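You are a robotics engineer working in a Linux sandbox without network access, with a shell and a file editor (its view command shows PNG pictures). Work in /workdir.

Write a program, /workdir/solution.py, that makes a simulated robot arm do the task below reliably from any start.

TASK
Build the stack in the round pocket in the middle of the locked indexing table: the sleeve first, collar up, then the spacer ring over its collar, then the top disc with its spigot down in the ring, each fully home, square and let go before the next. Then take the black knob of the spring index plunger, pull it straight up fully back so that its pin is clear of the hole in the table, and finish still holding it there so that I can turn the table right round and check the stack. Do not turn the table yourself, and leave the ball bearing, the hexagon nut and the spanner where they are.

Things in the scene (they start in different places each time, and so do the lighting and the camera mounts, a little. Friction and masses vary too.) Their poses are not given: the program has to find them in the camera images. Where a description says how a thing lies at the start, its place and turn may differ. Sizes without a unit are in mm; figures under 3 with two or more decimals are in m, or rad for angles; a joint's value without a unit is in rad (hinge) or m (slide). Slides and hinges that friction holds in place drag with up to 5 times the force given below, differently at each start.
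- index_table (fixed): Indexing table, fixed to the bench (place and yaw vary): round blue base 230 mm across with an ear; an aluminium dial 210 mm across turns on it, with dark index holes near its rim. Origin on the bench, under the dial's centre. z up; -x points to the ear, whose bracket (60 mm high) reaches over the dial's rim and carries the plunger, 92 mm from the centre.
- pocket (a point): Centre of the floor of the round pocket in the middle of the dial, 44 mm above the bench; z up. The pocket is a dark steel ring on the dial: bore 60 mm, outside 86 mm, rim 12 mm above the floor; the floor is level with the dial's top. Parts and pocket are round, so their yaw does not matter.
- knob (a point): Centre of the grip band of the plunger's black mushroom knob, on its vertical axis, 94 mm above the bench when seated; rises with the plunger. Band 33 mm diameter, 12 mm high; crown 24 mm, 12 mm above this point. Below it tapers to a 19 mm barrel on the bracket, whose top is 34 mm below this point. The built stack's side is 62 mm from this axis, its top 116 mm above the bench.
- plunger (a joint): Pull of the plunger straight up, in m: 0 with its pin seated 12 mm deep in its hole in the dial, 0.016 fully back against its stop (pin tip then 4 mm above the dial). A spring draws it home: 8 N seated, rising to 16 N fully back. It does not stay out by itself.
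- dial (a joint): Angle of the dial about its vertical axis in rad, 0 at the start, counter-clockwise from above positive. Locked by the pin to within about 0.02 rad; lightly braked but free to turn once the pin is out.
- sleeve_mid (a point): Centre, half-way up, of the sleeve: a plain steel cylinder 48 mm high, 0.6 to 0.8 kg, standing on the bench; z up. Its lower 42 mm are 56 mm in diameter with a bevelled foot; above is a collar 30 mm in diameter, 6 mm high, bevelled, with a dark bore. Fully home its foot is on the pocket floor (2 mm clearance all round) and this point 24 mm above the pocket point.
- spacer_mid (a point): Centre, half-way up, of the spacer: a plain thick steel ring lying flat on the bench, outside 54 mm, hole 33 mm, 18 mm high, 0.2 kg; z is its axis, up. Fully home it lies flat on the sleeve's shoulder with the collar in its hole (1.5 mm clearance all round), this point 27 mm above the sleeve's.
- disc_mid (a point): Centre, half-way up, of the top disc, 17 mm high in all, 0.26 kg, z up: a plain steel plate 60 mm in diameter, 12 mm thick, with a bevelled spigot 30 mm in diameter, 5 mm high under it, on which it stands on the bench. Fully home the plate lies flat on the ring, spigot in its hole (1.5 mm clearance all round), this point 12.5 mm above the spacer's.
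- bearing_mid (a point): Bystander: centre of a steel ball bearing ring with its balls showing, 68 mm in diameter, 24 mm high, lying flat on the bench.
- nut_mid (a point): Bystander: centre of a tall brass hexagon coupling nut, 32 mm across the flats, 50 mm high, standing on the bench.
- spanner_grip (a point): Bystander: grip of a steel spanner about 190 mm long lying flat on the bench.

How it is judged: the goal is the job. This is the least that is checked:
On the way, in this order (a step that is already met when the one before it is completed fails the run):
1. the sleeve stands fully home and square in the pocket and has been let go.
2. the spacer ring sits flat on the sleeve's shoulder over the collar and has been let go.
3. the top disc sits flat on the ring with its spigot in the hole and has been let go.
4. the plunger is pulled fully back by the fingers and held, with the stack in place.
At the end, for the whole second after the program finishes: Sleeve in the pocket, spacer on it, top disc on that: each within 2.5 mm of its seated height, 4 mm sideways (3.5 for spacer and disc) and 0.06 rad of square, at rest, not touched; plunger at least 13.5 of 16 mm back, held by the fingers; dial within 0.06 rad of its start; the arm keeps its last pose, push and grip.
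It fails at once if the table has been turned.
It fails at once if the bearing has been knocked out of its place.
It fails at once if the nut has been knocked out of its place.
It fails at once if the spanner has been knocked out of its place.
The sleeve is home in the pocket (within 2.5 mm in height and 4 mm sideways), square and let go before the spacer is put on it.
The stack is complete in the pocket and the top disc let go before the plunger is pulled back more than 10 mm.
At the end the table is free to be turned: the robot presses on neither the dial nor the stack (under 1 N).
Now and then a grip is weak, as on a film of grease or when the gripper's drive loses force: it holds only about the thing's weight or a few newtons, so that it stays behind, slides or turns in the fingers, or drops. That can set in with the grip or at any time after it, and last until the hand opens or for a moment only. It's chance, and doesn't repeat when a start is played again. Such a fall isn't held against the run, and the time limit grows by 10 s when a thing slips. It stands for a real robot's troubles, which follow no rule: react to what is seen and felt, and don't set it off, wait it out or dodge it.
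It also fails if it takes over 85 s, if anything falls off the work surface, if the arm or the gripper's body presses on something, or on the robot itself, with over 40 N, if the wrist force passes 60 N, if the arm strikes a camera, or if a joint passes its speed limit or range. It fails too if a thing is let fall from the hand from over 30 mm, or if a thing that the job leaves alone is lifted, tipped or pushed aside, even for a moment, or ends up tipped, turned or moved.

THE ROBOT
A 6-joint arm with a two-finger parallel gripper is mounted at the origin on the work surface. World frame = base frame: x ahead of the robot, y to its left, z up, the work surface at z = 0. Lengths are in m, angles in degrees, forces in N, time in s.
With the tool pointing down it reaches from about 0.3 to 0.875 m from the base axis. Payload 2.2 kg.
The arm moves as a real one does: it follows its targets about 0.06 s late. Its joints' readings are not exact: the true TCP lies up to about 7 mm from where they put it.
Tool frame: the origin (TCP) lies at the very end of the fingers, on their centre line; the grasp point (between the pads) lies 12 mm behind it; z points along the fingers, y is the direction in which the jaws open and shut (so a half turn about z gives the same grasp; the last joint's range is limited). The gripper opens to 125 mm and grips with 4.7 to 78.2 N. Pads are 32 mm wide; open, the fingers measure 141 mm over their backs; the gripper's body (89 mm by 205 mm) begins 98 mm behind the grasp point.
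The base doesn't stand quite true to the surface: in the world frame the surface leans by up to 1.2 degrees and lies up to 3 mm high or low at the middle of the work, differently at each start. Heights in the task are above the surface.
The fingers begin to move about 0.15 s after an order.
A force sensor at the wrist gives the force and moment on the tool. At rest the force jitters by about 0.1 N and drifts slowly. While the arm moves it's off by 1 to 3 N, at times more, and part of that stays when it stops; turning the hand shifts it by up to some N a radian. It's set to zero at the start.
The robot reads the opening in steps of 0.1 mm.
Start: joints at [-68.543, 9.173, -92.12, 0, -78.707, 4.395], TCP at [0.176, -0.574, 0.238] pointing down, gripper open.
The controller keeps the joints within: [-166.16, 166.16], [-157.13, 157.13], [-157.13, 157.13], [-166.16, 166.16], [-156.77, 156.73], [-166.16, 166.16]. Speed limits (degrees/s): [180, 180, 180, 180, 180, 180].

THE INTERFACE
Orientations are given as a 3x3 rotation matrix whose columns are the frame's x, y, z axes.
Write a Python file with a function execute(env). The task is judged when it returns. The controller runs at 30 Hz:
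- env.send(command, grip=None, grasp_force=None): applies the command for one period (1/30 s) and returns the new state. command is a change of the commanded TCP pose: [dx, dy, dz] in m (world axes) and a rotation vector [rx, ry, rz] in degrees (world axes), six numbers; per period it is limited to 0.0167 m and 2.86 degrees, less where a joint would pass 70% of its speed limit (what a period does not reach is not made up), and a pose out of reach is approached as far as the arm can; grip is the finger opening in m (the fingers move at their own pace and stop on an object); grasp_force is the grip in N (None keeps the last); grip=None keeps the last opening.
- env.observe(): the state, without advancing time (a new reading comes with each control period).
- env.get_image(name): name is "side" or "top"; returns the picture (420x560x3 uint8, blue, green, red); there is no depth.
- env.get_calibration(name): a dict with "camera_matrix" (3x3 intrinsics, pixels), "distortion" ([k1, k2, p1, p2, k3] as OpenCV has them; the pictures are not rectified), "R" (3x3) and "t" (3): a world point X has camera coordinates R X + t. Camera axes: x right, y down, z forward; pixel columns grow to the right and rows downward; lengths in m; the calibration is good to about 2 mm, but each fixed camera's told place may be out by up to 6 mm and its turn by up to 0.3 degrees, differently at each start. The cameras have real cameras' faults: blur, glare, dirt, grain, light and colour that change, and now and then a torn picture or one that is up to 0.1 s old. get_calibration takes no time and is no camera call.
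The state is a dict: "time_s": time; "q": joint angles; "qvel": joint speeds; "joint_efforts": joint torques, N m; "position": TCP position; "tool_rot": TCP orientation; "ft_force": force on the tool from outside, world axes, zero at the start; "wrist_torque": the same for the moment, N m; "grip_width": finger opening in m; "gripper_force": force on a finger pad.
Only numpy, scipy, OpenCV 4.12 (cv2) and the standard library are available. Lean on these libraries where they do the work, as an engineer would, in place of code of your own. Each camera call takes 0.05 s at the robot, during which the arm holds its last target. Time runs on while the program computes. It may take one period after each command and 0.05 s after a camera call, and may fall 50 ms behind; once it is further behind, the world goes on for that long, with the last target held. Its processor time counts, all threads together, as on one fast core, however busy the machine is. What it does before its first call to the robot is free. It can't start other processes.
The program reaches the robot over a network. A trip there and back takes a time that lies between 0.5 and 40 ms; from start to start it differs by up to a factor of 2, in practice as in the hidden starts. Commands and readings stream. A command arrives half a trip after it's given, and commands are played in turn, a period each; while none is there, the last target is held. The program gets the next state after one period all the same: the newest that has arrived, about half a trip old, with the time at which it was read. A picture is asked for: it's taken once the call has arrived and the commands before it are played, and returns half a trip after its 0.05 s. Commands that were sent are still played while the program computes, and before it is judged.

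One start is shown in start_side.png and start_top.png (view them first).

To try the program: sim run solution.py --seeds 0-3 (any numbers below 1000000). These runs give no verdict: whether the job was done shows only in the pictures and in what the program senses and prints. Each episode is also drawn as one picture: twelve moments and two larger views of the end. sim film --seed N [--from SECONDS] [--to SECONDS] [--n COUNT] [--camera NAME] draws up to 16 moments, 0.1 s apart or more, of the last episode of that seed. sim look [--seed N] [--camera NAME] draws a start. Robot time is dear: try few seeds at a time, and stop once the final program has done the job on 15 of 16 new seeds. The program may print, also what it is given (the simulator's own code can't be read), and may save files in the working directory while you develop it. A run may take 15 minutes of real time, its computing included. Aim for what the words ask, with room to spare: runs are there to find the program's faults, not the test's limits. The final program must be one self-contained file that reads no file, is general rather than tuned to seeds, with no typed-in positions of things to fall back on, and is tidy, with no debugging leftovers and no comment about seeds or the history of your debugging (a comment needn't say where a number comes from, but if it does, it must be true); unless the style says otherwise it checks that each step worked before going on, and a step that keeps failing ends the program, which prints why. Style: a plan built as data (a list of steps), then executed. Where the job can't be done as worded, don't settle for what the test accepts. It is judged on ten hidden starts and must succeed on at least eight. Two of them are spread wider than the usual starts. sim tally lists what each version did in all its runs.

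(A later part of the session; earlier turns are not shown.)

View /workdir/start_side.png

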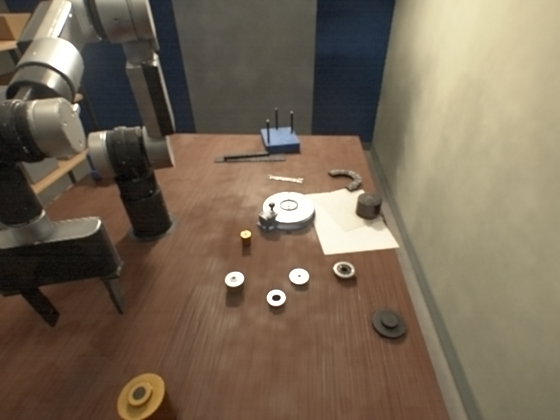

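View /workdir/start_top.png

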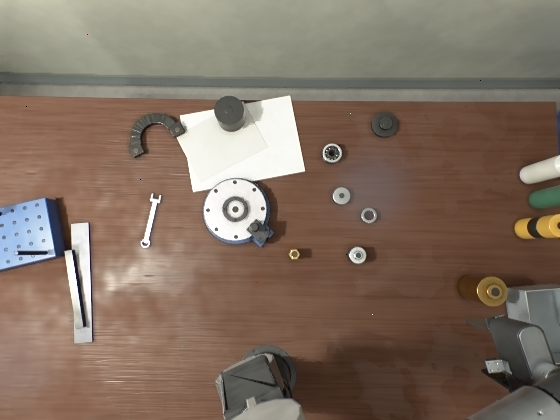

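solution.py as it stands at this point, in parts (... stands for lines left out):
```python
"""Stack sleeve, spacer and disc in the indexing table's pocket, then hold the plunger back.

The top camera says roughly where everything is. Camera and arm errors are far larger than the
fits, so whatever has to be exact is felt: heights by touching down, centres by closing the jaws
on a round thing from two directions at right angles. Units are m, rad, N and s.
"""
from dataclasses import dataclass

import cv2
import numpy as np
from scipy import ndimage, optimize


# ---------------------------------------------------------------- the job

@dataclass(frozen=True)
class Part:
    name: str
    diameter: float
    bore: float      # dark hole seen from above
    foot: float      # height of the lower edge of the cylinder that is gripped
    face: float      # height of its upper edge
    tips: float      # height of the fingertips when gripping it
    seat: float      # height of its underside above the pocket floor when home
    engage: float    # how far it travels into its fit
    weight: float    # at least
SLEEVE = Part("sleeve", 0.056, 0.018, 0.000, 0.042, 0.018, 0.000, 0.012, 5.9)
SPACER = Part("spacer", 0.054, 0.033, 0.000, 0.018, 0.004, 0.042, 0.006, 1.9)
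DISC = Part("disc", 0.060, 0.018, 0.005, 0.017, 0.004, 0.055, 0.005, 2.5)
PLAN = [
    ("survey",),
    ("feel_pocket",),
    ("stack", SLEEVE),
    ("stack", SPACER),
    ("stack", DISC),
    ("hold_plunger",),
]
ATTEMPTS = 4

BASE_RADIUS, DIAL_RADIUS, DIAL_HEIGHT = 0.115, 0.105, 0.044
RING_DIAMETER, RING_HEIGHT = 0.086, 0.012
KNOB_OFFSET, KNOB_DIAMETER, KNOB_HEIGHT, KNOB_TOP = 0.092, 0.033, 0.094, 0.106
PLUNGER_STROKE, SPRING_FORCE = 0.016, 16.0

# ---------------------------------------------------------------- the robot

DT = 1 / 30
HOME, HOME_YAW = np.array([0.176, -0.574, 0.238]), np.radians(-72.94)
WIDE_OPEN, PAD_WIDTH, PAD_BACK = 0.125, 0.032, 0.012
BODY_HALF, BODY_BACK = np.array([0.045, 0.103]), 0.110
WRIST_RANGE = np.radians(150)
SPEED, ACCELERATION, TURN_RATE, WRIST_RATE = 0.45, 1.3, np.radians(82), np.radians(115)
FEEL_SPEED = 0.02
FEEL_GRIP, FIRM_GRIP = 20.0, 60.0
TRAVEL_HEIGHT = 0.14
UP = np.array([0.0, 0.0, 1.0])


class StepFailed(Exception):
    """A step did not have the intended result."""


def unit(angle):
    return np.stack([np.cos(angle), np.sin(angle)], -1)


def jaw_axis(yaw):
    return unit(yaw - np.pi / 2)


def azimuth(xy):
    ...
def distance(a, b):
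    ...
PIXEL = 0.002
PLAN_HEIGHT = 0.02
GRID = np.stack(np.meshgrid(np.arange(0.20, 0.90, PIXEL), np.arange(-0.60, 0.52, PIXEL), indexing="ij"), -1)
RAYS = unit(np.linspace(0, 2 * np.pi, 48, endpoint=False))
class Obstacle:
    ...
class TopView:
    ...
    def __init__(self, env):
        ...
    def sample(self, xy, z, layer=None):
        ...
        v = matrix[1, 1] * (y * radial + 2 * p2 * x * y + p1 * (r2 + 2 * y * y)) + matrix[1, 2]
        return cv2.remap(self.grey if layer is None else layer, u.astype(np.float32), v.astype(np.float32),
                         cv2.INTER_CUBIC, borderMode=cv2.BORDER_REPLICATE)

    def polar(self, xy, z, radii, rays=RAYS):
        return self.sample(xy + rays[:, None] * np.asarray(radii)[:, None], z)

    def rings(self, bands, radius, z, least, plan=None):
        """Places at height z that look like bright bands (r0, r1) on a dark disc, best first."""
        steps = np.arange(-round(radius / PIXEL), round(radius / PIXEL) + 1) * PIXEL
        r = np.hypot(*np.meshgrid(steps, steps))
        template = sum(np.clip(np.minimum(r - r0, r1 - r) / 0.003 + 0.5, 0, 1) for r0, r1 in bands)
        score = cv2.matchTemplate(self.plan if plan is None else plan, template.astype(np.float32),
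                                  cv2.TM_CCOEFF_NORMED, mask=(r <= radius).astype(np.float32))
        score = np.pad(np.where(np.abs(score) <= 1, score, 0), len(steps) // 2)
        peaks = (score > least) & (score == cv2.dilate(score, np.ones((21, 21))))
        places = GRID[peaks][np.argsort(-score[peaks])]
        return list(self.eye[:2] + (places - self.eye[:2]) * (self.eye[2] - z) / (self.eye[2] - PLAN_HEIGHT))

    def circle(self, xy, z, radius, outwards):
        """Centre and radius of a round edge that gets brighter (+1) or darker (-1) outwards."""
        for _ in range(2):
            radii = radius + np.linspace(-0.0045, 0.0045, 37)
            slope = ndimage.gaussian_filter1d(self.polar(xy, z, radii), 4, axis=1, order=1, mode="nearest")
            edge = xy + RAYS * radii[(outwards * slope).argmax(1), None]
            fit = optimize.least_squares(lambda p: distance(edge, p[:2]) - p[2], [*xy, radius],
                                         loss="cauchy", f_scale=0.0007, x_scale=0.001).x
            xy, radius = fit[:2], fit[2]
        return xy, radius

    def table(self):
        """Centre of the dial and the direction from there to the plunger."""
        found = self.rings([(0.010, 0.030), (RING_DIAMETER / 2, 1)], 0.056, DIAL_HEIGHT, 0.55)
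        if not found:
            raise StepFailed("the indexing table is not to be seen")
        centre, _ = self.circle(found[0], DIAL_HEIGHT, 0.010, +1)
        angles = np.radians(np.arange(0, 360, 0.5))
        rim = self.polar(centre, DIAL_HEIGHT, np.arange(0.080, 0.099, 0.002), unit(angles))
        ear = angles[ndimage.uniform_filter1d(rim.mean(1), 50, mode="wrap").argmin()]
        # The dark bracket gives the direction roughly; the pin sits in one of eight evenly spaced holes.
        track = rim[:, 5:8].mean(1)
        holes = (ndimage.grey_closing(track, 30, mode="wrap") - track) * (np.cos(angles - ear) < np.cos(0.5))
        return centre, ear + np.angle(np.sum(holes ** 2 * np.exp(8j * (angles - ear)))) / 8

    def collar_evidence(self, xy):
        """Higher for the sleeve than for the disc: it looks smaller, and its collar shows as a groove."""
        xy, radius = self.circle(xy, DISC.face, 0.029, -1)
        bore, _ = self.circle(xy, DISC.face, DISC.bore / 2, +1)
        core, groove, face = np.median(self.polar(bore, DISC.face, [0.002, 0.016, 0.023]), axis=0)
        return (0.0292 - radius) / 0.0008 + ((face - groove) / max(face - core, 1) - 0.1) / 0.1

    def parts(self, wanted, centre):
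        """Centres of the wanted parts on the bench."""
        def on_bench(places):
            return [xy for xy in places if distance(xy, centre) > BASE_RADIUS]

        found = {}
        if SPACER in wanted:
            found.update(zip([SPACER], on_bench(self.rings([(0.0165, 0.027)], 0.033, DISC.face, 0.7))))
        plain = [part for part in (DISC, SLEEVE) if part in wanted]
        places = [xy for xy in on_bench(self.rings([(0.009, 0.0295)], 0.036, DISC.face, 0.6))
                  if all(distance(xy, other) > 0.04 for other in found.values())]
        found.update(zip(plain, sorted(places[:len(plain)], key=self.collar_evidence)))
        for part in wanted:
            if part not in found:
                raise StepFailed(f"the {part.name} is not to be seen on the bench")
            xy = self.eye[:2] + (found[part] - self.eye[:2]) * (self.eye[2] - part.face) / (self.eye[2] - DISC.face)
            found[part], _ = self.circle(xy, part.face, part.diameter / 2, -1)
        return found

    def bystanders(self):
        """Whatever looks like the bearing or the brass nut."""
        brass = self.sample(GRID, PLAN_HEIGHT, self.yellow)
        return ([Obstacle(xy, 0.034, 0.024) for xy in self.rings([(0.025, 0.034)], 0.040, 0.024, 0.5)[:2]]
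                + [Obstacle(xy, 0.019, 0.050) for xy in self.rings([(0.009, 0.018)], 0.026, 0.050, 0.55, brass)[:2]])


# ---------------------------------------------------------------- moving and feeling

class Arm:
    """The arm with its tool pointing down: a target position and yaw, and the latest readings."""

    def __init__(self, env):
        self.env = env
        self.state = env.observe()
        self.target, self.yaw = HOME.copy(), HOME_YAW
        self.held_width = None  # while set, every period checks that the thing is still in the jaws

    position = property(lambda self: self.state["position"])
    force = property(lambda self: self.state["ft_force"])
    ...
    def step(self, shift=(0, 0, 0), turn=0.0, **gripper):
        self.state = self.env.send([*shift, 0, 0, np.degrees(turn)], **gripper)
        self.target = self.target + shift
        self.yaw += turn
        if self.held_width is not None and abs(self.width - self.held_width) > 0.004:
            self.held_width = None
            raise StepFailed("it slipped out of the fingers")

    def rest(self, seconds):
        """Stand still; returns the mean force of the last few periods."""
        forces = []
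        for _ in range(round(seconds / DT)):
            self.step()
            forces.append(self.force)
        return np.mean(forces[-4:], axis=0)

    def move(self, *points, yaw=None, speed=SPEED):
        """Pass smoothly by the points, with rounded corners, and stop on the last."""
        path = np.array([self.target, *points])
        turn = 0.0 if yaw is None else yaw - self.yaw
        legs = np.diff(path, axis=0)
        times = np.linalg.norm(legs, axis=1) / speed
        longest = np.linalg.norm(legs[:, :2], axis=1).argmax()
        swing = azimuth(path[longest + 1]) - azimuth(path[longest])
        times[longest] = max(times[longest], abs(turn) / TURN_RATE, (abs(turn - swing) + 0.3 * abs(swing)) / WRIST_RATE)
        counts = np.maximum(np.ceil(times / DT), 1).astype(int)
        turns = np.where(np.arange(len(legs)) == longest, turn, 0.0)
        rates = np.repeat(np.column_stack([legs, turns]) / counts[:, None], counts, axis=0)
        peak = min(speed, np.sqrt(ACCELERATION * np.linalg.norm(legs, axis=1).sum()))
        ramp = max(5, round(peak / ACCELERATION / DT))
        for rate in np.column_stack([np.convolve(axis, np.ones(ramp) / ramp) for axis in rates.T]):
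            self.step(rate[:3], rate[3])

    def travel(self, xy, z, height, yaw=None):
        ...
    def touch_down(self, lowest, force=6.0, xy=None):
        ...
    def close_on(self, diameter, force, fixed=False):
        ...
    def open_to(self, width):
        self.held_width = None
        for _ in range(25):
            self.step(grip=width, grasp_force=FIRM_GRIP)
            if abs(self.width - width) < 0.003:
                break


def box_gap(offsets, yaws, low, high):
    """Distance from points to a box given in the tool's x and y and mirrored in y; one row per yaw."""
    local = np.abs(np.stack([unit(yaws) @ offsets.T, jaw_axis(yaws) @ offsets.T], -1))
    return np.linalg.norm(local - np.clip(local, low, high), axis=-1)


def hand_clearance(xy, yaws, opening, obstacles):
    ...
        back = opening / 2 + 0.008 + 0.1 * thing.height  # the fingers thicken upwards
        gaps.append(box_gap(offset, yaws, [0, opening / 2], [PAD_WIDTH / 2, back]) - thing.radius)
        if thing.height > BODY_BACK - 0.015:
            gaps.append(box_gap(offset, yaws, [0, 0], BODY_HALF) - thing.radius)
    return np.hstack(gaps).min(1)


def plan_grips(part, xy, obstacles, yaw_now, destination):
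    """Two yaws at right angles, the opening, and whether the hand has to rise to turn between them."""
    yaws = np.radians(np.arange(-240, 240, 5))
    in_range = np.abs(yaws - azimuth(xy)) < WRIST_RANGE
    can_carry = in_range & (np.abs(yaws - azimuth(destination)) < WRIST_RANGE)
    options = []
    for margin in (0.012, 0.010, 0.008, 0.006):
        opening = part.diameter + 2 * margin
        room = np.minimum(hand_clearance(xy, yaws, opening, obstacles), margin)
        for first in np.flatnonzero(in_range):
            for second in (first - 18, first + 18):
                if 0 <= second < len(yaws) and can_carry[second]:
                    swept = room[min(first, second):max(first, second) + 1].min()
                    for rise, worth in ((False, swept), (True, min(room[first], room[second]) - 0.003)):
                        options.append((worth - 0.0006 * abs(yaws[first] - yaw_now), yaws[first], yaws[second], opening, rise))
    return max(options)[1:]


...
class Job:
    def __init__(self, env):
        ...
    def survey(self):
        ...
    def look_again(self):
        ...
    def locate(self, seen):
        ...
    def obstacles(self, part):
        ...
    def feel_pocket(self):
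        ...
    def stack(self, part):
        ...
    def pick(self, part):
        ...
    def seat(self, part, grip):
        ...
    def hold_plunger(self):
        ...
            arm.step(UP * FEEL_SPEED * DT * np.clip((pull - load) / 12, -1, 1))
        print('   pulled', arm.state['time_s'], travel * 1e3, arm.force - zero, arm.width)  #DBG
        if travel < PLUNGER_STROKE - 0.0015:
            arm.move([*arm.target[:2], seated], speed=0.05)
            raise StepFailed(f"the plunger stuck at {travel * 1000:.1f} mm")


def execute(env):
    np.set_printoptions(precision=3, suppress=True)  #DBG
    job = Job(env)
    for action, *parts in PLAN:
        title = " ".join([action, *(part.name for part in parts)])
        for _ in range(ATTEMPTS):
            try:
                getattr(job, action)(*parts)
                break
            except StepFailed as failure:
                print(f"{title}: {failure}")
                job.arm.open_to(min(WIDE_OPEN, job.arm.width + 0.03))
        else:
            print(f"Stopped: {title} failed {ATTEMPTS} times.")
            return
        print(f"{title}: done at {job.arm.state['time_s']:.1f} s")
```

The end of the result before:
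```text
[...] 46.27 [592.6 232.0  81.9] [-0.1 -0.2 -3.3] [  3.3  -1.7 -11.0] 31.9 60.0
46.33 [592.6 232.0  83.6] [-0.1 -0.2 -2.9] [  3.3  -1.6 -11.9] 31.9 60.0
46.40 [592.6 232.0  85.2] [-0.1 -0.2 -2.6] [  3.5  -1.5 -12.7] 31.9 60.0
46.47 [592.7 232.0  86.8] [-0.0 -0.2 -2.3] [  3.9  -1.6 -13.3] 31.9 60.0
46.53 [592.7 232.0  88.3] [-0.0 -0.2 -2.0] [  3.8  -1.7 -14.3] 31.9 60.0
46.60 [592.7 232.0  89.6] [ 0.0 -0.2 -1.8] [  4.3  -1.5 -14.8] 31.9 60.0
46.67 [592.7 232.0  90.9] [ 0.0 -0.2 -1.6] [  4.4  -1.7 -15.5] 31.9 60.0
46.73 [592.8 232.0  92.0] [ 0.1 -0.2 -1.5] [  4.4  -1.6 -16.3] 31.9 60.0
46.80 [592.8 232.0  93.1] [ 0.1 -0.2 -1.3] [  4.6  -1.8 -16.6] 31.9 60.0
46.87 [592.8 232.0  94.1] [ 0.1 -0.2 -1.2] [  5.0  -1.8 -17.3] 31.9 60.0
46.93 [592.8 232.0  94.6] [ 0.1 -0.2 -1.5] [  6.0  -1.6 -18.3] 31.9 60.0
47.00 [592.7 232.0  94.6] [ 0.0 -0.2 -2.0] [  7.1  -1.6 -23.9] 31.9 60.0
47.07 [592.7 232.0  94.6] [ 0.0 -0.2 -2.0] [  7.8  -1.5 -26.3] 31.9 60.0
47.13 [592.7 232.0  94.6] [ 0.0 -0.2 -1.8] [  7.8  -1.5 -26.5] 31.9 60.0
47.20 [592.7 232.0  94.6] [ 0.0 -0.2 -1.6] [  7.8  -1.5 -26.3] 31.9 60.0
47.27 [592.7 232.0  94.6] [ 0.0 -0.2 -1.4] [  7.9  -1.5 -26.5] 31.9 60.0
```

```bash
cd /workdir; cat > dev/gf.py <<'E'
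import pickle,numpy as np,sys
for f in sys.argv[1:]:
    log=pickle.load(open(f,'rb'))[0]; g=None;F=None;out=[];on=0
    for c,k,s in log:
        g=k.get('grip',g);F=k.get('grasp_force',F)
        if g is None or F!=60 or g>s['grip_width']-.002: on=0; continue
        if s['gripper_force']>55: on=1
        elif on: out.append('%.2f:%.0fN/%.1f'%(s['time_s'],s['gripper_force'],s['grip_width']*1e3))
    print(f,out[:14])
E
python3 dev/gf.py data/log_*
cat > dev/edit1.py <<'E'
s=open('/workdir/solution.py').read()
def rep(a,b):
    global s
    assert s.count(a)==1,a
    s=s.replace(a,b)
def between(a,b,new):
    global s
    i=s.index(a); j=s.index(b,i) if b else len(s)
    s=s[:i]+new+s[j:]
between('    bore: float','PLAN = [','''    bore: float      # the dark hole seen from above
    height: float
    face: float      # height of the top of the cylinder that is gripped
    tips: float      # height of the fingertips when gripping it
    seat: float      # height of its underside above the pocket floor when home
    gauge: float     # jaw opening that puts the fingertips on that face
    weight: float    # at least


SLEEVE = Part("sleeve", 0.056, 0.018, 0.048, 0.042, tips=0.020, seat=0.000, gauge=0.040, weight=5.9)
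SPACER = Part("spacer", 0.054, 0.033, 0.018, 0.018, tips=0.003, seat=0.042, gauge=0.036, weight=1.9)
DISC = Part("disc", 0.060, 0.018, 0.017, 0.017, tips=0.003, seat=0.055, gauge=0.012, weight=2.5)

''')
rep('ATTEMPTS = 4','ATTEMPTS = 5\nSEAT_TOLERANCE = 0.0017')
rep('0.45, 1.3, np.radians(82)','0.45, 1.2, np.radians(82)')
rep('TRAVEL_HEIGHT = 0.14\n','')
rep('''class StepFailed(Exception):
    """A step did not have the intended result."""
''','''class StepFailed(Exception):
    """A step did not have the intended result."""


class NothingThere(StepFailed):
    """The fingers met nothing where something should be."""
''')
between('    def rings(self','    def circle(','''    def reheight(self, xy, z_from, z_to):
        """The point at height z_to on the line of sight through xy at height z_from."""
        return self.eye[:2] + (xy - self.eye[:2]) * (self.eye[2] - z_to) / (self.eye[2] - z_from)

    def likeness(self, bands, radius, plan=None):
        """Map of how much each place looks like bright rings (r0, r1) on a dark disc of this radius."""
        steps = np.arange(-round(radius / PIXEL), round(radius / PIXEL) + 1) * PIXEL
        r = np.hypot(*np.meshgrid(steps, steps))
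        template = sum(np.clip(np.minimum(r - r0, r1 - r) / 0.003 + 0.5, 0, 1) for r0, r1 in bands)
        score = cv2.matchTemplate(self.plan if plan is None else plan, template.astype(np.float32),
                                  cv2.TM_CCOEFF_NORMED, mask=(r <= radius).astype(np.float32))
        return np.pad(np.where(np.abs(score) <= 1, score, 0), len(steps) // 2)

    def peaks(self, score, least, z):
        """The peaks of such a map as places at height z, best first."""
        peaks = (score > least) & (score == cv2.dilate(score, np.ones((21, 21))))
        return list(self.reheight(GRID[peaks][np.argsort(-score[peaks])], PLAN_HEIGHT, z))

''')
rep('self.rings([(0.010, 0.030), (RING_DIAMETER / 2, 1)], 0.056, DIAL_HEIGHT, 0.55)','self.peaks(self.likeness([(0.010, 0.030), (RING_DIAMETER / 2, 1)], 0.056), 0.55, DIAL_HEIGHT)')
between('    def parts(self','# ---------------------------------------------------------------- moving','''    def parts(self, centre):
        """Centres of the three parts on the bench."""
        def clear_of(places, xy, radius):
            return [place for place in places if distance(place, xy) > radius]

        rings = clear_of(self.peaks(self.likeness([(0.0165, 0.027)], 0.033), 0.7, DISC.face), centre, BASE_RADIUS)
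        plates = clear_of(self.peaks(self.likeness([(0.009, 0.0295)], 0.036), 0.55, DISC.face), centre, BASE_RADIUS)
        plates = clear_of(plates, rings[0], 0.04)[:2] if rings else []
        if len(plates) < 2:
            raise StepFailed("the three parts are not all to be seen on the bench")
        places = zip((SPACER, DISC, SLEEVE), (rings[0], *sorted(plates, key=self.collar_evidence)))
        return {part: self.circle(self.reheight(xy, DISC.face, part.face), part.face, part.diameter / 2, -1)[0]
                for part, xy in places}

    def bystanders(self):
        """Whatever looks like the bearing or the brass nut."""
        bearings = self.likeness([(0.025, 0.034)], 0.040)
        nuts = self.likeness([(0.009, 0.018)], 0.026, self.sample(GRID, PLAN_HEIGHT, self.yellow))
        return ([Obstacle(xy, 0.034, 0.024) for xy in self.peaks(bearings, 0.5, 0.024)[:2]]
                + [Obstacle(xy, 0.019, 0.050) for xy in self.peaks(nuts, 0.55, 0.050)[:2]])

    def stray(self, part, before, origin, centre):
        """Centre of a part that has left its origin since the view before; None if it is nowhere or on the stack."""
        now, then = (view.likeness([(part.bore / 2, 1)], 0.024) for view in (self, before))
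        then[distance(GRID, self.reheight(origin, part.height, PLAN_HEIGHT)) < 0.02] = 0
        now[now < cv2.dilate(then, np.ones((3, 3))) + 0.15] = 0
        now[distance(GRID, self.reheight(centre, DIAL_HEIGHT + part.seat + part.height, PLAN_HEIGHT)) < 0.02] = 0
        found = self.peaks(now, 0.65, part.height)
        if not found:
            return None
        raised = self.reheight(found[0], part.height, DIAL_HEIGHT + part.height)
        if distance(raised, centre) < DIAL_RADIUS:
            return self.circle(raised, DIAL_HEIGHT + part.height, part.bore / 2, +1)[0]
        return self.circle(found[0], part.height, part.bore / 2, +1)[0]


''')
rep('''in the jaws

''','''in the jaws
        self.faltered = False   # the grip has been weak at some time since it was taken

''')
rep('''        if self.held_width is not None and abs(self.width - self.held_width) > 0.004:
            self.held_width = None
            raise StepFailed("it slipped out of the fingers")
''','''        if self.held_width is not None:
            self.faltered |= self.state["gripper_force"] < FIRM_GRIP / 2
            if abs(self.width - self.held_width) > 0.004:
                self.held_width = None
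                raise StepFailed("it slipped out of the fingers")
''')
between('        peak = min(speed','def box_gap','''        ramp = max(8, round(min(speed / ACCELERATION, np.sqrt(np.linalg.norm(legs, axis=1).sum() / ACCELERATION)) / DT))
        window = np.hanning(ramp + 8)[1:-1]
        for rate in np.column_stack([np.convolve(axis, window / window.sum()) for axis in rates.T]):
            self.step(rate[:3], rate[3])

    def rise_to(self, z):
        if z > self.target[2] + 0.001:
            self.move([*self.target[:2], z], speed=0.25)

    def travel(self, xy, z, height, yaw=None):
        """Go up to a safe height, across, and down to z."""
        top = max(height, z)
        self.rise_to(top - 0.03)
        self.move([*self.target[:2], max(top, self.target[2])], [*xy, top], yaw=yaw)
        if top > z:
            self.move([*xy, z], speed=0.16)

    def creep_down(self, lowest, force=6.0, xy=None):
        """Lower slowly, if asked steering onto xy; True if something pushes back above the lowest height."""
        zero = self.rest(0.17)
        trim, pressed = np.zeros(2), 0
        while pressed < 3:
            if self.position[2] < lowest:
                return False
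            load = self.force - zero
            pressed = pressed + 1 if load[2] > 0.7 * force else 0
            steer = np.zeros(2)
            if np.linalg.norm(load) < 2.5:
                zero = zero + 0.1 * load
                if xy is not None:
                    steer = np.clip(trim + 0.1 * (xy - self.position[:2]), -0.003, 0.003) - trim
            trim += steer
            self.step([*steer, -FEEL_SPEED * DT * np.clip(1 - load[2] / force, -1, 1)])
        return True

    def touch_down(self, lowest):
        """The height at which something is met."""
        if not self.creep_down(lowest):
            raise NothingThere("felt nothing underneath")
        return self.position[2]

    def close_on(self, diameter, force, fixed=False, tolerance=0.002):
        """Close gently on a round thing and return the hand's place; a fixed thing draws the hand along."""
        axis = np.append(jaw_axis(self.yaw), 0)
        opening, widths = self.width, []
        for _ in range(50):
            opening = max(opening - 0.003, diameter - 0.012)
            drawn = (self.position - self.target) @ axis if fixed else 0.0
            self.step(0.5 * axis * (drawn - np.clip(drawn, -0.0008, 0.0008)), grip=opening, grasp_force=force)
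            widths.append(self.width)
            if len(widths) > 9 and np.ptp(widths[-4:]) < 0.00025:
                break
        print(f"   close t={self.state['time_s']:.1f} w={self.width*1e3:.1f} gf={self.state['gripper_force']:.1f} d={(self.position-self.target)*1e3} F={self.force}")  #DBG
        if self.width < diameter - 0.009:
            raise NothingThere("the jaws closed on nothing")
        if not -tolerance - PAD_GIVE < self.width - diameter < tolerance:
            raise StepFailed(f"the jaws stopped at {self.width * 1000:.1f} mm, not {diameter * 1000:.0f} mm")
        return self.position

    def grasp(self, diameter, **options):
        """Close firmly and keep watch on the grip until the jaws are opened."""
        place = self.close_on(diameter, FIRM_GRIP, **options)
        self.held_width, self.faltered = self.width, False
        return place

    def open_to(self, width):
        self.held_width = None
        for _ in range(25):
            self.step(grip=width, grasp_force=FIRM_GRIP)
            if abs(self.width - width) < 0.003:
                break

    def let_go(self, width):
        """Stop pressing, so that the hand does not jump, and open."""
        self.held_width = None
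        strain = self.position - self.target
        for _ in range(5):
            self.step(strain / 5)
        self.open_to(width)


''')
rep('WIDE_OPEN, PAD_WIDTH, PAD_BACK = 0.125, 0.032, 0.012','WIDE_OPEN, PAD_WIDTH, PAD_BACK, PAD_GIVE = 0.125, 0.032, 0.012, 0.002')
between('def plan_grips','def execute','''def usable_yaws(*places):
    """Which of YAWS the last joint allows at all of these places."""
    return np.all([np.abs(YAWS - azimuth(xy)) < WRIST_RANGE for xy in places], axis=0)


def plan_two_grips(part, xy, obstacles, yaw_now, destination):
    """Room to spare, two yaws at right angles, the opening, and whether to rise for the turn between them."""
    quarter_turn = round(np.pi / 2 / (YAWS[1] - YAWS[0]))
    can_carry = set(np.flatnonzero(usable_yaws(xy, destination)))
    options = []
    for margin in MARGINS:
        opening = part.diameter + 2 * margin
        room = np.minimum(hand_clearance(xy, YAWS, opening, obstacles), margin)
        for first in np.flatnonzero(usable_yaws(xy)):
            for second in {first - quarter_turn, first + quarter_turn} & can_carry:
                swept = room[min(first, second):max(first, second) + 1].min()
                for rise, spare in ((False, swept), (True, min(room[first], room[second]))):
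                    merit = spare - 0.003 * rise - 0.0006 * abs(YAWS[first] - yaw_now)
                    options.append((merit, spare, YAWS[first], YAWS[second], opening, rise))
    return max(options)[1:]


def plan_one_grip(part, xy, obstacles, yaw_now, destination):
    """Room to spare, yaw and opening."""
    yaws = YAWS[usable_yaws(xy, destination)]
    options = []
    for margin in MARGINS:
        opening = part.diameter + 2 * margin
        for yaw, gap in zip(yaws, hand_clearance(xy, yaws, opening, obstacles)):
            spare = min(gap, margin)
            options.append((spare + 0.1 * min(gap, 0.02) - 0.0003 * abs(yaw - yaw_now), spare, yaw, opening))
    return max(options)[1:]


# ---------------------------------------------------------------- the steps

class Whereabouts(Enum):
    """What is known of the part being stacked; a new attempt carries on from there."""
    BENCH = auto()
    LOST = auto()
    STACK = auto()  # let go over the stack, but not known to be home
    HOME = auto()


class Job:
    """Places 'seen' are the camera's; the others are in the arm's own readings."""

    def __init__(self, env):
        self.env = env
        self.arm = Arm(env)
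        self.whereabouts = Whereabouts.BENCH
        self.landmarks = []  # (seen place, the same place for the arm, bench height there)

    def survey(self):
        self.first_view = view = TopView(self.env)
        self.centre, self.ear = view.table()
        self.origins = view.parts(self.centre)
        self.seen = dict(self.origins)  # the parts still to be stacked
        self.bystanders = [thing for thing in view.bystanders()
                           if all(distance(thing.xy, xy) > 0.04 for xy in self.seen.values())]
        print('   found', self.centre, np.degrees(self.ear), {p.name: v for p, v in self.seen.items()}, len(self.bystanders))  #DBG

    def locate(self, seen):
        """A seen place for the arm, the bench height there and how uncertain that height is."""
        mark, felt, bench = min(self.landmarks, key=lambda landmark: distance(landmark[0], seen))
        return seen + felt - mark, bench, 0.004 + 0.028 * distance(mark, seen)

    def obstacles(self, part):
        ear = unit(self.ear)
        return (self.bystanders
                + [Obstacle(xy, other.diameter / 2, other.height) for other, xy in self.seen.items() if other != part]
                + [Obstacle(self.centre, BASE_RADIUS, DIAL_HEIGHT),
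                   Obstacle(self.centre, RING_DIAMETER / 2, DIAL_HEIGHT + max(RING_HEIGHT, part.seat + 0.006)),
                   Obstacle(self.centre + 0.098 * ear, 0.030, BRACKET_HEIGHT),
                   Obstacle(self.centre + 0.120 * ear, 0.040, BRACKET_HEIGHT),
                   Obstacle(self.centre + KNOB_OFFSET * ear, KNOB_DIAMETER / 2, KNOB_TOP)])

    def feel_pocket(self):
        """Touch the dial for its height, then close on the pocket ring, passing either side of the plunger."""
        arm = self.arm
        pairs = [self.ear + np.pi / 2 + half * np.pi + side * np.array([1, 3]) * np.pi / 4
                 for side in (-1, 1) for half in range(-4, 2)]
        yaws = min((pair for pair in pairs if np.abs(pair - azimuth(self.centre)).max() < WRIST_RANGE),
                   key=lambda pair: abs(pair[0] - arm.yaw))
        arm.open_to(WIDE_OPEN)
        arm.travel(self.centre, DIAL_HEIGHT + RING_HEIGHT + 0.012, KNOB_TOP + 0.05, yaws[0])
        self.floor = arm.touch_down(DIAL_HEIGHT - 0.025)
        self.safe_height = self.floor - DIAL_HEIGHT + KNOB_TOP + 0.03
        arm.move([*self.centre, self.floor + 0.005])
        self.pocket = self.stack_axis = self.feel_centre(RING_DIAMETER, yaws, WIDE_OPEN, fixed=True)
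        self.landmarks.append((self.centre, self.pocket, self.floor - DIAL_HEIGHT))
        print('   pocket', self.pocket, (self.pocket - self.centre) * 1e3, self.floor)  #DBG

    def feel_centre(self, diameter, yaws, opening, **options):
        """Close on a round thing at two yaws at right angles; each tells its centre along the jaws."""
        arm, centre = self.arm, np.zeros(2)
        for yaw in yaws:
            if abs(yaw - arm.yaw) > 0.01:
                arm.move(arm.target, yaw=yaw)
            centre += jaw_axis(yaw) * (jaw_axis(yaw) @ arm.close_on(diameter, FEEL_GRIP, **options)[:2])
            arm.open_to(opening)
        return centre

    def stack(self, part):
        if self.whereabouts is Whereabouts.LOST:
            self.find_again(part)
        if self.whereabouts is Whereabouts.BENCH:
            self.seat(part, self.pick(part))
        if self.whereabouts is Whereabouts.STACK:
            self.square_up(part)
        del self.seen[part]
        self.whereabouts = Whereabouts.BENCH

    def pick(self, part):
        """Centre the part with one grip and take it with a second; returns its underside relative to the TCP."""
        arm, seen = self.arm, self.seen[part]
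        xy, bench, doubt = self.locate(seen)
        _, first, second, opening, rise = plan_two_grips(part, seen, self.obstacles(part), arm.yaw, self.pocket)
        print('   grips', np.degrees([first, second]), opening, rise, xy, bench, doubt)  #DBG
        arm.open_to(opening)
        arm.travel(xy, bench + doubt, self.safe_height, first)
        self.whereabouts = Whereabouts.LOST
        bench = arm.touch_down(bench - doubt - 0.005)
        arm.move([*xy, bench + part.tips])
        try:
            centred = arm.close_on(part.diameter, FEEL_GRIP)
        except NothingThere:
            if part is SLEEVE and seen is self.origins[SLEEVE]:  # too low for the sleeve, so it is the disc
                self.origins[SLEEVE], self.origins[DISC] = self.origins[DISC], self.origins[SLEEVE]
                self.seen, self.whereabouts = dict(self.origins), Whereabouts.BENCH
            raise
        arm.open_to(opening)
        if rise:
            arm.rise_to(bench + 0.065)
        arm.move(arm.target, yaw=second)
        if rise:
            arm.move([*xy, bench + part.tips], speed=0.1)
        empty = arm.rest(0.2)
        hand = arm.grasp(part.diameter)
        self.landmarks.insert(0, (seen, xy, bench))
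        self.whereabouts = Whereabouts.BENCH
        arm.move(arm.target + 0.008 * UP)
        weight = (empty - arm.rest(0.25))[2]
        print('   picked', bench, weight, (centred - hand) * 1e3, hand[2] - bench, arm.state['gripper_force'])  #DBG
        if weight < 0.55 * part.weight or arm.faltered:
            arm.creep_down(hand[2])
            raise StepFailed("the grip is too weak to carry it")
        across = jaw_axis(first)
        return np.append(across * (across @ (centred - hand)[:2]), bench - hand[2])

    def seat(self, part, grip):
        """Carry the part over the stack, press it lightly home and let go."""
        arm = self.arm
        xy = self.stack_axis - grip[:2]
        home = self.floor + part.seat - grip[2]
        sag = part.face + grip[2]  # how far it could have slid down and still be held
        self.whereabouts = Whereabouts.LOST
        arm.travel(xy, self.safe_height - grip[2], self.safe_height - grip[2])
        self.whereabouts = Whereabouts.STACK
        arm.move([*xy, home + sag + 0.002], speed=0.16)
        met = arm.creep_down(home - 0.003, force=10.0, xy=xy)
        print('   seated', arm.state['time_s'], (arm.position[2] - home) * 1e3, (arm.position[:2] - xy) * 1e3, arm.force)  #DBG
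        if met and abs(arm.position[2] - home) < SEAT_TOLERANCE and not arm.faltered:
            self.stack_axis = arm.position[:2] + grip[:2]
            self.whereabouts = Whereabouts.HOME
        else:
            print(f"the {part.name} stopped {(arm.position[2] - home) * 1000:+.1f} mm from home or was held weakly")
        arm.let_go(part.diameter + 2 * MARGINS[0])

    def square_up(self, part):
        """Centre a part lying on the stack with the jaws, so that it drops home, and feel the height of its top."""
        arm, seat = self.arm, self.floor + part.seat
        opening, above = part.diameter + 0.044, seat + part.height + 0.015
        yaws = arm.yaw, arm.yaw + np.copysign(np.pi / 2, azimuth(self.pocket) - arm.yaw)
        arm.open_to(opening)
        if distance(arm.target[:2], self.stack_axis) > 0.005 or arm.target[2] > above:
            arm.travel(self.stack_axis, above, self.safe_height)
        self.whereabouts = Whereabouts.LOST
        if arm.creep_down(seat + part.tips + 0.003):
            raise StepFailed("it lies too far off the stack to centre it")
        axis = self.feel_centre(part.diameter, yaws, opening, tolerance=0.008)
        self.whereabouts = Whereabouts.STACK
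        arm.move([*axis, above], speed=0.16)
        arm.open_to(part.gauge)
        error = arm.touch_down(seat + part.face - 0.006) - seat - part.face
        arm.rise_to(above)
        print('   gauge', error * 1e3, (axis - self.stack_axis) * 1e3)  #DBG
        if abs(error) > SEAT_TOLERANCE:
            raise StepFailed(f"its top is {error * 1000:+.1f} mm from where it should be")
        self.stack_axis, self.whereabouts = axis, Whereabouts.HOME

    def find_again(self, part):
        """Move out of the picture and look for the part."""
        self.arm.travel(HOME[:2], HOME[2], HOME[2], HOME_YAW)
        seen = TopView(self.env).stray(part, self.first_view, self.origins[part], self.centre)
        print('   stray', seen, None if seen is None else distance(seen, self.centre))  #DBG
        if seen is None:
            self.whereabouts = Whereabouts.STACK
            return
        if plan_two_grips(part, seen, self.obstacles(part), self.arm.yaw, self.pocket)[0] < MARGINS[-1] - 0.001:
            self.bring_back(part, seen)
            seen = self.origins[part].copy()
        self.seen[part], self.whereabouts = seen, Whereabouts.BENCH

    def bring_back(self, part, seen):
        """Take a part from the dial or another tight spot and stand it where it was at first."""
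        arm, origin = self.arm, self.origins[part]
        level = DIAL_HEIGHT if distance(seen, self.centre) < DIAL_RADIUS else 0.0
        obstacles = [thing for thing in self.obstacles(part) if thing.height > level]
        spare, yaw, opening = plan_one_grip(part, seen, obstacles, arm.yaw, origin)
        print('   back', level, spare, np.degrees(yaw), opening)  #DBG
        if spare < 0.002 and not level:
            raise StepFailed("there is no room for the fingers where it lies")
        xy, bench, doubt = self.locate(seen)
        arm.open_to(opening)
        arm.travel(xy, bench + level + max(doubt, RING_HEIGHT + part.tips + 0.008), self.safe_height, yaw)
        contact = arm.touch_down(bench + level - doubt - 0.005)
        arm.move([*xy, max(contact + 0.002, min(contact, bench + level) + part.tips)])
        arm.grasp(part.diameter, tolerance=0.005)
        xy, bench, doubt = self.locate(origin)
        arm.travel(xy, bench + part.face + doubt + 0.005, self.safe_height + part.face)
        arm.creep_down(bench + 0.001, force=8.0)
        arm.let_go(opening)

    def hold_plunger(self):
        """Grip the knob with the jaws along the dial's rim and pull until it is firmly against its stop."""
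        arm = self.arm
        xy = self.pocket + KNOB_OFFSET * unit(self.ear)
        yaw = min((yaw for yaw in self.ear + np.pi * np.arange(-4, 3) if abs(yaw - azimuth(xy)) < WRIST_RANGE),
                  key=lambda yaw: abs(yaw - arm.yaw))
        arm.travel(xy, self.floor - DIAL_HEIGHT + KNOB_HEIGHT - PAD_BACK - 0.003, self.safe_height, yaw)
        zero = arm.rest(0.25)
        seated = arm.grasp(KNOB_DIAMETER, fixed=True)[2]
        pull, taut = SPRING_FORCE + 9, []
        for _ in range(round(5 / DT)):
            load, travel = arm.force - zero, arm.position[2] - seated
            taut = (taut + [travel])[-12:] if -load[2] > pull - 4 and not arm.faltered else []
            if len(taut) == 12 and np.ptp(taut) < 0.0004 and travel > PLUNGER_STROKE - 0.001:
                print('   pulled', arm.state['time_s'], travel * 1e3, load, arm.width)  #DBG
                return
            if travel > PLUNGER_STROKE + 0.003 or arm.faltered:
                break
            arm.step([*(4e-5 * load[:2]), FEEL_SPEED * DT * np.clip((pull + load[2]) / 12, -1, 1)])
        while (zero - arm.force)[2] > 4 and arm.target[2] > seated:  # ease the pin back into its hole
            arm.step(-FEEL_SPEED * DT * UP)
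        raise StepFailed(f"no firm hold against the stop after a pull of {travel * 1000:.1f} mm")


''')
rep('UP = np.array([0.0, 0.0, 1.0])','MARGINS = (0.012, 0.010, 0.008, 0.006)  # between an open finger and a part, in order of preference\nYAWS = np.radians(np.arange(-240, 240, 5))\nUP = np.array([0.0, 0.0, 1.0])')
rep('RING_DIAMETER, RING_HEIGHT = 0.086, 0.012','RING_DIAMETER, RING_HEIGHT, BRACKET_HEIGHT = 0.086, 0.012, 0.060')
rep('from dataclasses import dataclass\n','from dataclasses import dataclass\nfrom enum import Enum, auto\n')
rep('job.arm.open_to(min(WIDE_OPEN, job.arm.width + 0.03))','job.arm.let_go(min(WIDE_OPEN, job.arm.width + 0.02))')
open('/workdir/solution.py','w').write(s)
E
python3 dev/edit1.py; cat solution.py dev/tail.py > dev/run.py; sim run dev/run.py --seeds 1,7,8,9 || sim run dev/run.py --seeds 7-9
```

```text
data/log_23507570761628.pkl ['29.32:24N/52.4', '29.35:19N/52.4']
data/log_23515096262735.pkl []
data/log_23520582372784.pkl []
data/log_23594459041054.pkl []
data/log_23596716329027.pkl []
data/log_23597572721784.pkl []
seed 1: stopped at 11.32 s: the force at the wrist passed 60 N (11.32 s, 0.22 s of it while the program computed)
  peaks (forces smoothed over 0.04 s; joint_speed as a share of its limit): {'wrist_N': 62.0, 'joint_speed': 0.45}
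  printed:
       found [0.586 0.078] 256.9368283689839 {'spacer': array([ 0.504, -0.423]), 'disc': array([ 0.645, -0.117]), 'sleeve': array([ 0.526, -0.338])} 2
    survey: done at 0.0 s
       close t=7.0 w=86.3 gf=19.9 d=[ 0.563 -0.989  0.147] F=[ 4.324 -4.815 -8.049]
       close t=9.7 w=86.2 gf=20.0 d=[-0.954 -0.153  0.576] F=[-5.013 -1.273  2.05 ]
       pocket [0.588 0.072] [ 1.902 -5.913] 0.039719028306827525
    feel_pocket: done at 10.1 s
       grips [115.  25.] 0.08 False [ 0.528 -0.344] -0.004280971693172472 0.015775484996389644
seed 7: stopped at 11.36 s: the force at the wrist passed 60 N (11.36 s, 0.19 s of it while the program computed)
  peaks (forces smoothed over 0.04 s; joint_speed as a share of its limit): {'wrist_N': 60.56, 'joint_speed': 0.45}
  printed:
       found [0.642 0.225] 132.84028944005652 {'spacer': array([ 0.674, -0.215]), 'disc': array([ 0.438, -0.216]), 'sleeve': array([ 0.485, -0.408])} 2
    survey: done at 0.0 s
       close t=7.1 w=86.4 gf=20.0 d=[-0.967  0.233  0.032] F=[-1.112  2.228 -4.185]
       close t=9.8 w=86.3 gf=20.0 d=[0.284 0.921 0.476] F=[1.375 0.501 0.479]
       pocket [0.639 0.227] [-3.49   2.469] 0.04581834164083714
    feel_pocket: done at 10.2 s
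       grips [ 0. 90.] 0.08 False [ 0.481 -0.405] 0.0018183416408371414 0.022249538453692687
seed 8: stopped at 11.71 s: the force at the wrist passed 60 N (11.71 s, 0.23 s of it while the program computed)
  peaks (forces smoothed over 0.04 s; joint_speed as a share of its limit): {'wrist_N': 62.19, 'joint_speed': 0.45}
  printed:
       found [0.48  0.286] 229.3451798339225 {'spacer': array([ 0.556, -0.327]), 'disc': array([ 0.434, -0.296]), 'sleeve': array([ 0.554, -0.166])} 2
    survey: done at 0.0 s
       close t=7.4 w=86.3 gf=20.0 d=[-0.08   1.001  0.314] F=[ 1.79   5.295 -6.335]
       close t=10.1 w=86.4 gf=20.0 d=[-1.129  0.267  0.058] F=[-0.775  0.214  2.996]
       pocket [0.474 0.289] [-6.019  2.643] 0.03994670490152375
    feel_pocket: done at 10.5 s
       grips [95.  5.] 0.08 False [ 0.548 -0.163] -0.004053295098476246 0.016825334212552327
seed 9: stopped at 11.60 s: the force at the wrist passed 60 N (11.6 s, 0.25 s of it while the program computed)
  peaks (forces smoothed over 0.04 s; joint_speed as a share of its limit): {'wrist_N': 63.13, 'joint_speed': 0.45}
  printed:
       found [0.536 0.2  ] 227.75988002910174 {'spacer': array([ 0.538, -0.185]), 'disc': array([ 0.513, -0.437]), 'sleeve': array([ 0.375, -0.316])} 2
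    survey: done at 0.0 s
       close t=7.3 w=86.3 gf=20.0 d=[0.076 0.356 0.466] F=[-0.368  0.058 -0.656]
       close t=10.0 w=86.4 gf=20.1 d=[-1.02   0.194 -0.049] F=[ 1.147  0.39  -7.747]
       pocket [0.525 0.2  ] [-10.802  -0.168] 0.03839450744186636
    feel_pocket: done at 10.4 s
       grips [95.  5.] 0.08 False [ 0.364 -0.316] -0.00560549255813364 0.019140842050705962
seed 1 drawn, picture: /workdir/pics/film_36_1.png
seed 7 drawn, picture: /workdir/pics/film_36_7.png
seed 8 drawn, picture: /workdir/pics/film_36_8.png
seed 9 drawn, picture: /workdir/pics/film_36_9.png
4 run
```

```bash
cd /workdir; cat > dev/ed.py <<'E'
s=open('/workdir/solution.py').read()
def rep(a,b,n=1):
    global s
    assert s.count(a)==n,(a,s.count(a))
    s=s.replace(a,b)
def between(a,b,new):
    global s
    i=s.index(a); j=s.index(b,i) if b else len(s)
    s=s[:i]+new+s[j:]
def save(): open('/workdir/solution.py','w').write(s)
E
cat > dev/edit2.py <<'E'
from ed import *
between('    def move(self','    def creep_down','''    def move(self, point, yaw=None, speed=SPEED):
        """Go in a straight line, starting and stopping smoothly."""
        shift = np.asarray(point) - self.target
        turn = 0.0 if yaw is None else yaw - self.yaw
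        length, swing = np.linalg.norm(shift), azimuth(point) - azimuth(self.target)
        cruise = max(length / speed, abs(turn) / TURN_RATE, (abs(turn - swing) + 0.3 * abs(swing)) / WRIST_RATE, DT)
        ramp = np.clip(np.sqrt(2 * length / ACCELERATION), 0.36, max(0.42, 1.6 * speed / ACCELERATION))
        profile = np.convolve(np.ones(int(np.ceil(cruise / DT))), np.hanning(round(ramp / DT) + 2)[1:-1])
        for share in profile / profile.sum():
            self.step(share * shift, share * turn)

    def rise_to(self, z):
        if z > self.target[2] + 0.001:
            self.move([*self.target[:2], z], speed=0.22)

    def travel(self, xy, z, height, yaw=None, opening=None):
        """Go up to a safe height, set the jaws, go across, and down to z."""
        self.rise_to(height)
        self.step(grip=opening)
        self.move([*xy, height], yaw)
        if z < height:
            self.move([*xy, z], speed=0.16)

''')
rep('''        arm.open_to(WIDE_OPEN)
        arm.travel(self.centre, DIAL_HEIGHT + RING_HEIGHT + 0.012, KNOB_TOP + 0.05, yaws[0])''','''        arm.travel(self.centre, DIAL_HEIGHT + RING_HEIGHT + 0.012, KNOB_TOP + 0.05, yaws[0], WIDE_OPEN)''')
rep('''        arm.open_to(opening)
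        arm.travel(xy, bench + doubt, self.safe_height, first)''','''        arm.travel(xy, bench + doubt, self.safe_height, first, opening)''')
rep('''        arm.open_to(opening)
        arm.travel(xy, bench + level + max(doubt, RING_HEIGHT + part.tips + 0.008), self.safe_height, yaw)''','''        arm.travel(xy, bench + level + max(doubt, RING_HEIGHT + part.tips + 0.008), self.safe_height, yaw, opening)''')
rep('self.safe_height, yaw)\n        zero','self.safe_height, yaw, 0.065)\n        zero')
save()
E
(cd dev; python3 edit2.py); cat solution.py dev/tail.py > dev/run.py; sim run dev/run.py --seeds 1,7
```

```text
seed 1: ran (64.71 s, 0.2 s of it while the program computed)
  peaks (forces smoothed over 0.04 s; joint_speed as a share of its limit): {'wrist_N': 31.21, 'joint_speed': 0.45}
  printed:
       found [0.586 0.078] 256.9368283689839 {'spacer': array([ 0.504, -0.423]), 'disc': array([ 0.645, -0.117]), 'sleeve': array([ 0.526, -0.338])} 2
    survey: done at 0.0 s
       close t=6.8 w=86.3 gf=19.9 d=[ 0.551 -0.996  0.097] F=[ 4.35  -5.36  -8.002]
       close t=9.4 w=86.2 gf=20.0 d=[-1.007 -0.061  0.637] F=[-5.399 -1.17   1.518]
       pocket [0.588 0.072] [ 1.902 -5.907] 0.039715899439153074
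    feel_pocket: done at 9.8 s
       grips [115.  25.] 0.08 False [ 0.528 -0.344] -0.0042841005608469235 0.015775484996389644
       close t=15.4 w=55.6 gf=20.0 d=[0.372 0.384 0.65 ] F=[0.024 1.033 0.404]
       close t=18.0 w=55.1 gf=60.0 d=[0.067 0.435 0.311] F=[ 0.623  0.914 -0.256]
       picked -0.0028986788990427934 7.146078520650167 [ 0.305 -0.051  0.339] 0.020310866636577135 59.96021176746581
       seated 23.625 -0.19612230784996076 [1.981 0.362] [-1.72   0.598  8.166]
    stack sleeve: done at 24.2 s
       grips [ 25. -65.] 0.078 False [ 0.506 -0.429] -0.0028986788990427934 0.006448972895301072
       close t=29.5 w=54.1 gf=20.0 d=[-0.266  0.652  0.082] F=[ 0.183  0.959 -0.111]
       close t=32.1 w=52.4 gf=60.0 d=[0.001 0.449 0.524] F=[-0.001 -0.233  0.165]
       picked -0.0027754382997804677 2.1974872516753496 [-0.267  0.203 -0.443] 0.0035243215006926804 59.97310524551722
       seated 37.3917 -0.47628643224334466 [ 1.455 -0.138] [-1.764  0.531 12.966]
    stack spacer: done at 37.9 s
       grips [-90.   0.] 0.08399999999999999 False [ 0.647 -0.123] -0.0042841005608469235 0.009698156885300563
       close t=42.6 w=59.5 gf=20.0 d=[-0.339  0.344  0.067] F=[ 0.022 -0.052 -0.093]
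       close t=45.3 w=59.0 gf=60.0 d=[-0.069  0.368  0.508] F=[0.18  0.512 0.456]
       picked -0.005022073123293138 -0.870636551266623 [-0.27  -0.024 -0.441] 0.0035075386048035694 15.050963200628757
    stack disc: the grip is too weak to carry it
       grips [  0. -90.] 0.08399999999999999 False [ 0.647 -0.123] -0.005022073123293138 0.004
       close t=51.5 w=59.5 gf=20.0 d=[-0.251  0.339  0.154] F=[ 0.354  0.916 -0.041]
       close t=54.1 w=59.0 gf=60.0 d=[-0.139  0.268  0.544] F=[-0.653 -0.248  0.81 ]
       picked -0.0059493845687475354 3.0284780710872843 [-0.112  0.071 -0.39 ] 0.0035444240371218898 59.99986991286278
       seated 58.5583 -1.4679464399090931 [1.433 0.031] [-1.535 -0.263  9.035]
    stack disc: done at 59.1 s
       close t=61.9 w=31.9 gf=60.0 d=[1.012 0.445 0.374] F=[ 4.064 -1.379 -3.885]
       pulled 63.325 16.085861846797375 [  0.359   0.216 -24.456] 0.031928
    hold_plunger: done at 63.3 s
    /workdir/data/log_23908653648288.pkl
seed 7: ran (66.15 s, 0.28 s of it while the program computed)
  peaks (forces smoothed over 0.04 s; joint_speed as a share of its limit): {'wrist_N': 29.51, 'joint_speed': 0.51}
  printed:
       found [0.642 0.225] 132.84028944005652 {'spacer': array([ 0.674, -0.215]), 'disc': array([ 0.438, -0.216]), 'sleeve': array([ 0.485, -0.408])} 2
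    survey: done at 0.0 s
       close t=6.9 w=86.4 gf=20.0 d=[-0.955  0.198  0.015] F=[-1.133  1.218 -3.958]
       close t=9.5 w=86.3 gf=20.0 d=[0.315 0.921 0.546] F=[1.291 0.539 0.828]
       pocket [0.639 0.227] [-3.49   2.469] 0.04582919473064056
    feel_pocket: done at 9.9 s
       grips [ 0. 90.] 0.08 False [ 0.481 -0.405] 0.0018291947306405612 0.022249538453692687
       close t=16.9 w=55.7 gf=20.0 d=[-0.016  0.79   0.502] F=[-0.422  0.73   0.727]
       close t=19.4 w=55.1 gf=60.0 d=[-0.174  0.629  0.316] F=[-1.249  0.118  1.032]
       picked -0.008767366729960589 7.2356716219644746 [0.158 0.161 0.186] 0.020316099339298847 59.98835329184658
       seated 25.55 0.8247495958497719 [0.779 0.232] [-3.008 -1.027  5.782]
    stack sleeve: done at 26.1 s
       grips [90.  0.] 0.078 False [ 0.67  -0.213] -0.008767366729960589 0.011554217329753706
       close t=31.4 w=54.1 gf=20.0 d=[-0.345  0.527  0.057] F=[-0.555 -0.417 -0.367]
       close t=34.0 w=53.5 gf=60.0 d=[-0.037  0.425  0.43 ] F=[-0.447 -0.147 -0.445]
       picked -0.005005945165685019 2.47312161709766 [-0.308  0.102 -0.373] 0.003429525742902135 41.78925462869812
       seated 39.25 -3.036419185871053 [0.829 0.35 ] [-0.004 -0.127  4.401]
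    the spacer stopped -3.0 mm from home or was held weakly
       close t=41.0 w=54.3 gf=20.0 d=[-0.111  0.41   0.438] F=[-0.511 -0.205 -0.172]
       close t=43.8 w=52.5 gf=20.0 d=[0.055 0.541 0.615] F=[-0.825 -0.181 -0.073]
       gauge -0.1352115441928363 [1.192 0.76 ]
    stack spacer: done at 46.9 s
       grips [90.  0.] 0.08399999999999999 False [ 0.434 -0.213] -0.008767366729960589 0.009534643055208437
       close t=52.0 w=59.5 gf=20.0 d=[-0.248  0.723  0.155] F=[-0.312  0.237  0.276]
       close t=54.5 w=59.0 gf=60.0 d=[-0.132  0.434  0.429] F=[-0.578 -0.101 -0.816]
       picked -0.006204581982920454 2.8379224849573452 [-0.116  0.289 -0.273] 0.003428646793209849 59.99978665262461
       seated 59.6833 -0.013538487790135112 [1.004 0.053] [-2.166 -0.436  9.09 ]
    stack disc: done at 60.2 s
       close t=63.4 w=31.9 gf=60.0 d=[-0.884 -0.259  0.147] F=[-2.164 -2.3    1.02 ]
       pulled 64.75 16.1382788597005 [  0.33    1.071 -26.244] 0.031928
    hold_plunger: done at 64.8 s
    /workdir/data/log_23912493998085.pkl
seed 1 drawn, picture: /workdir/pics/film_38_1.png
seed 7 drawn, picture: /workdir/pics/film_38_7.png
2 run
```

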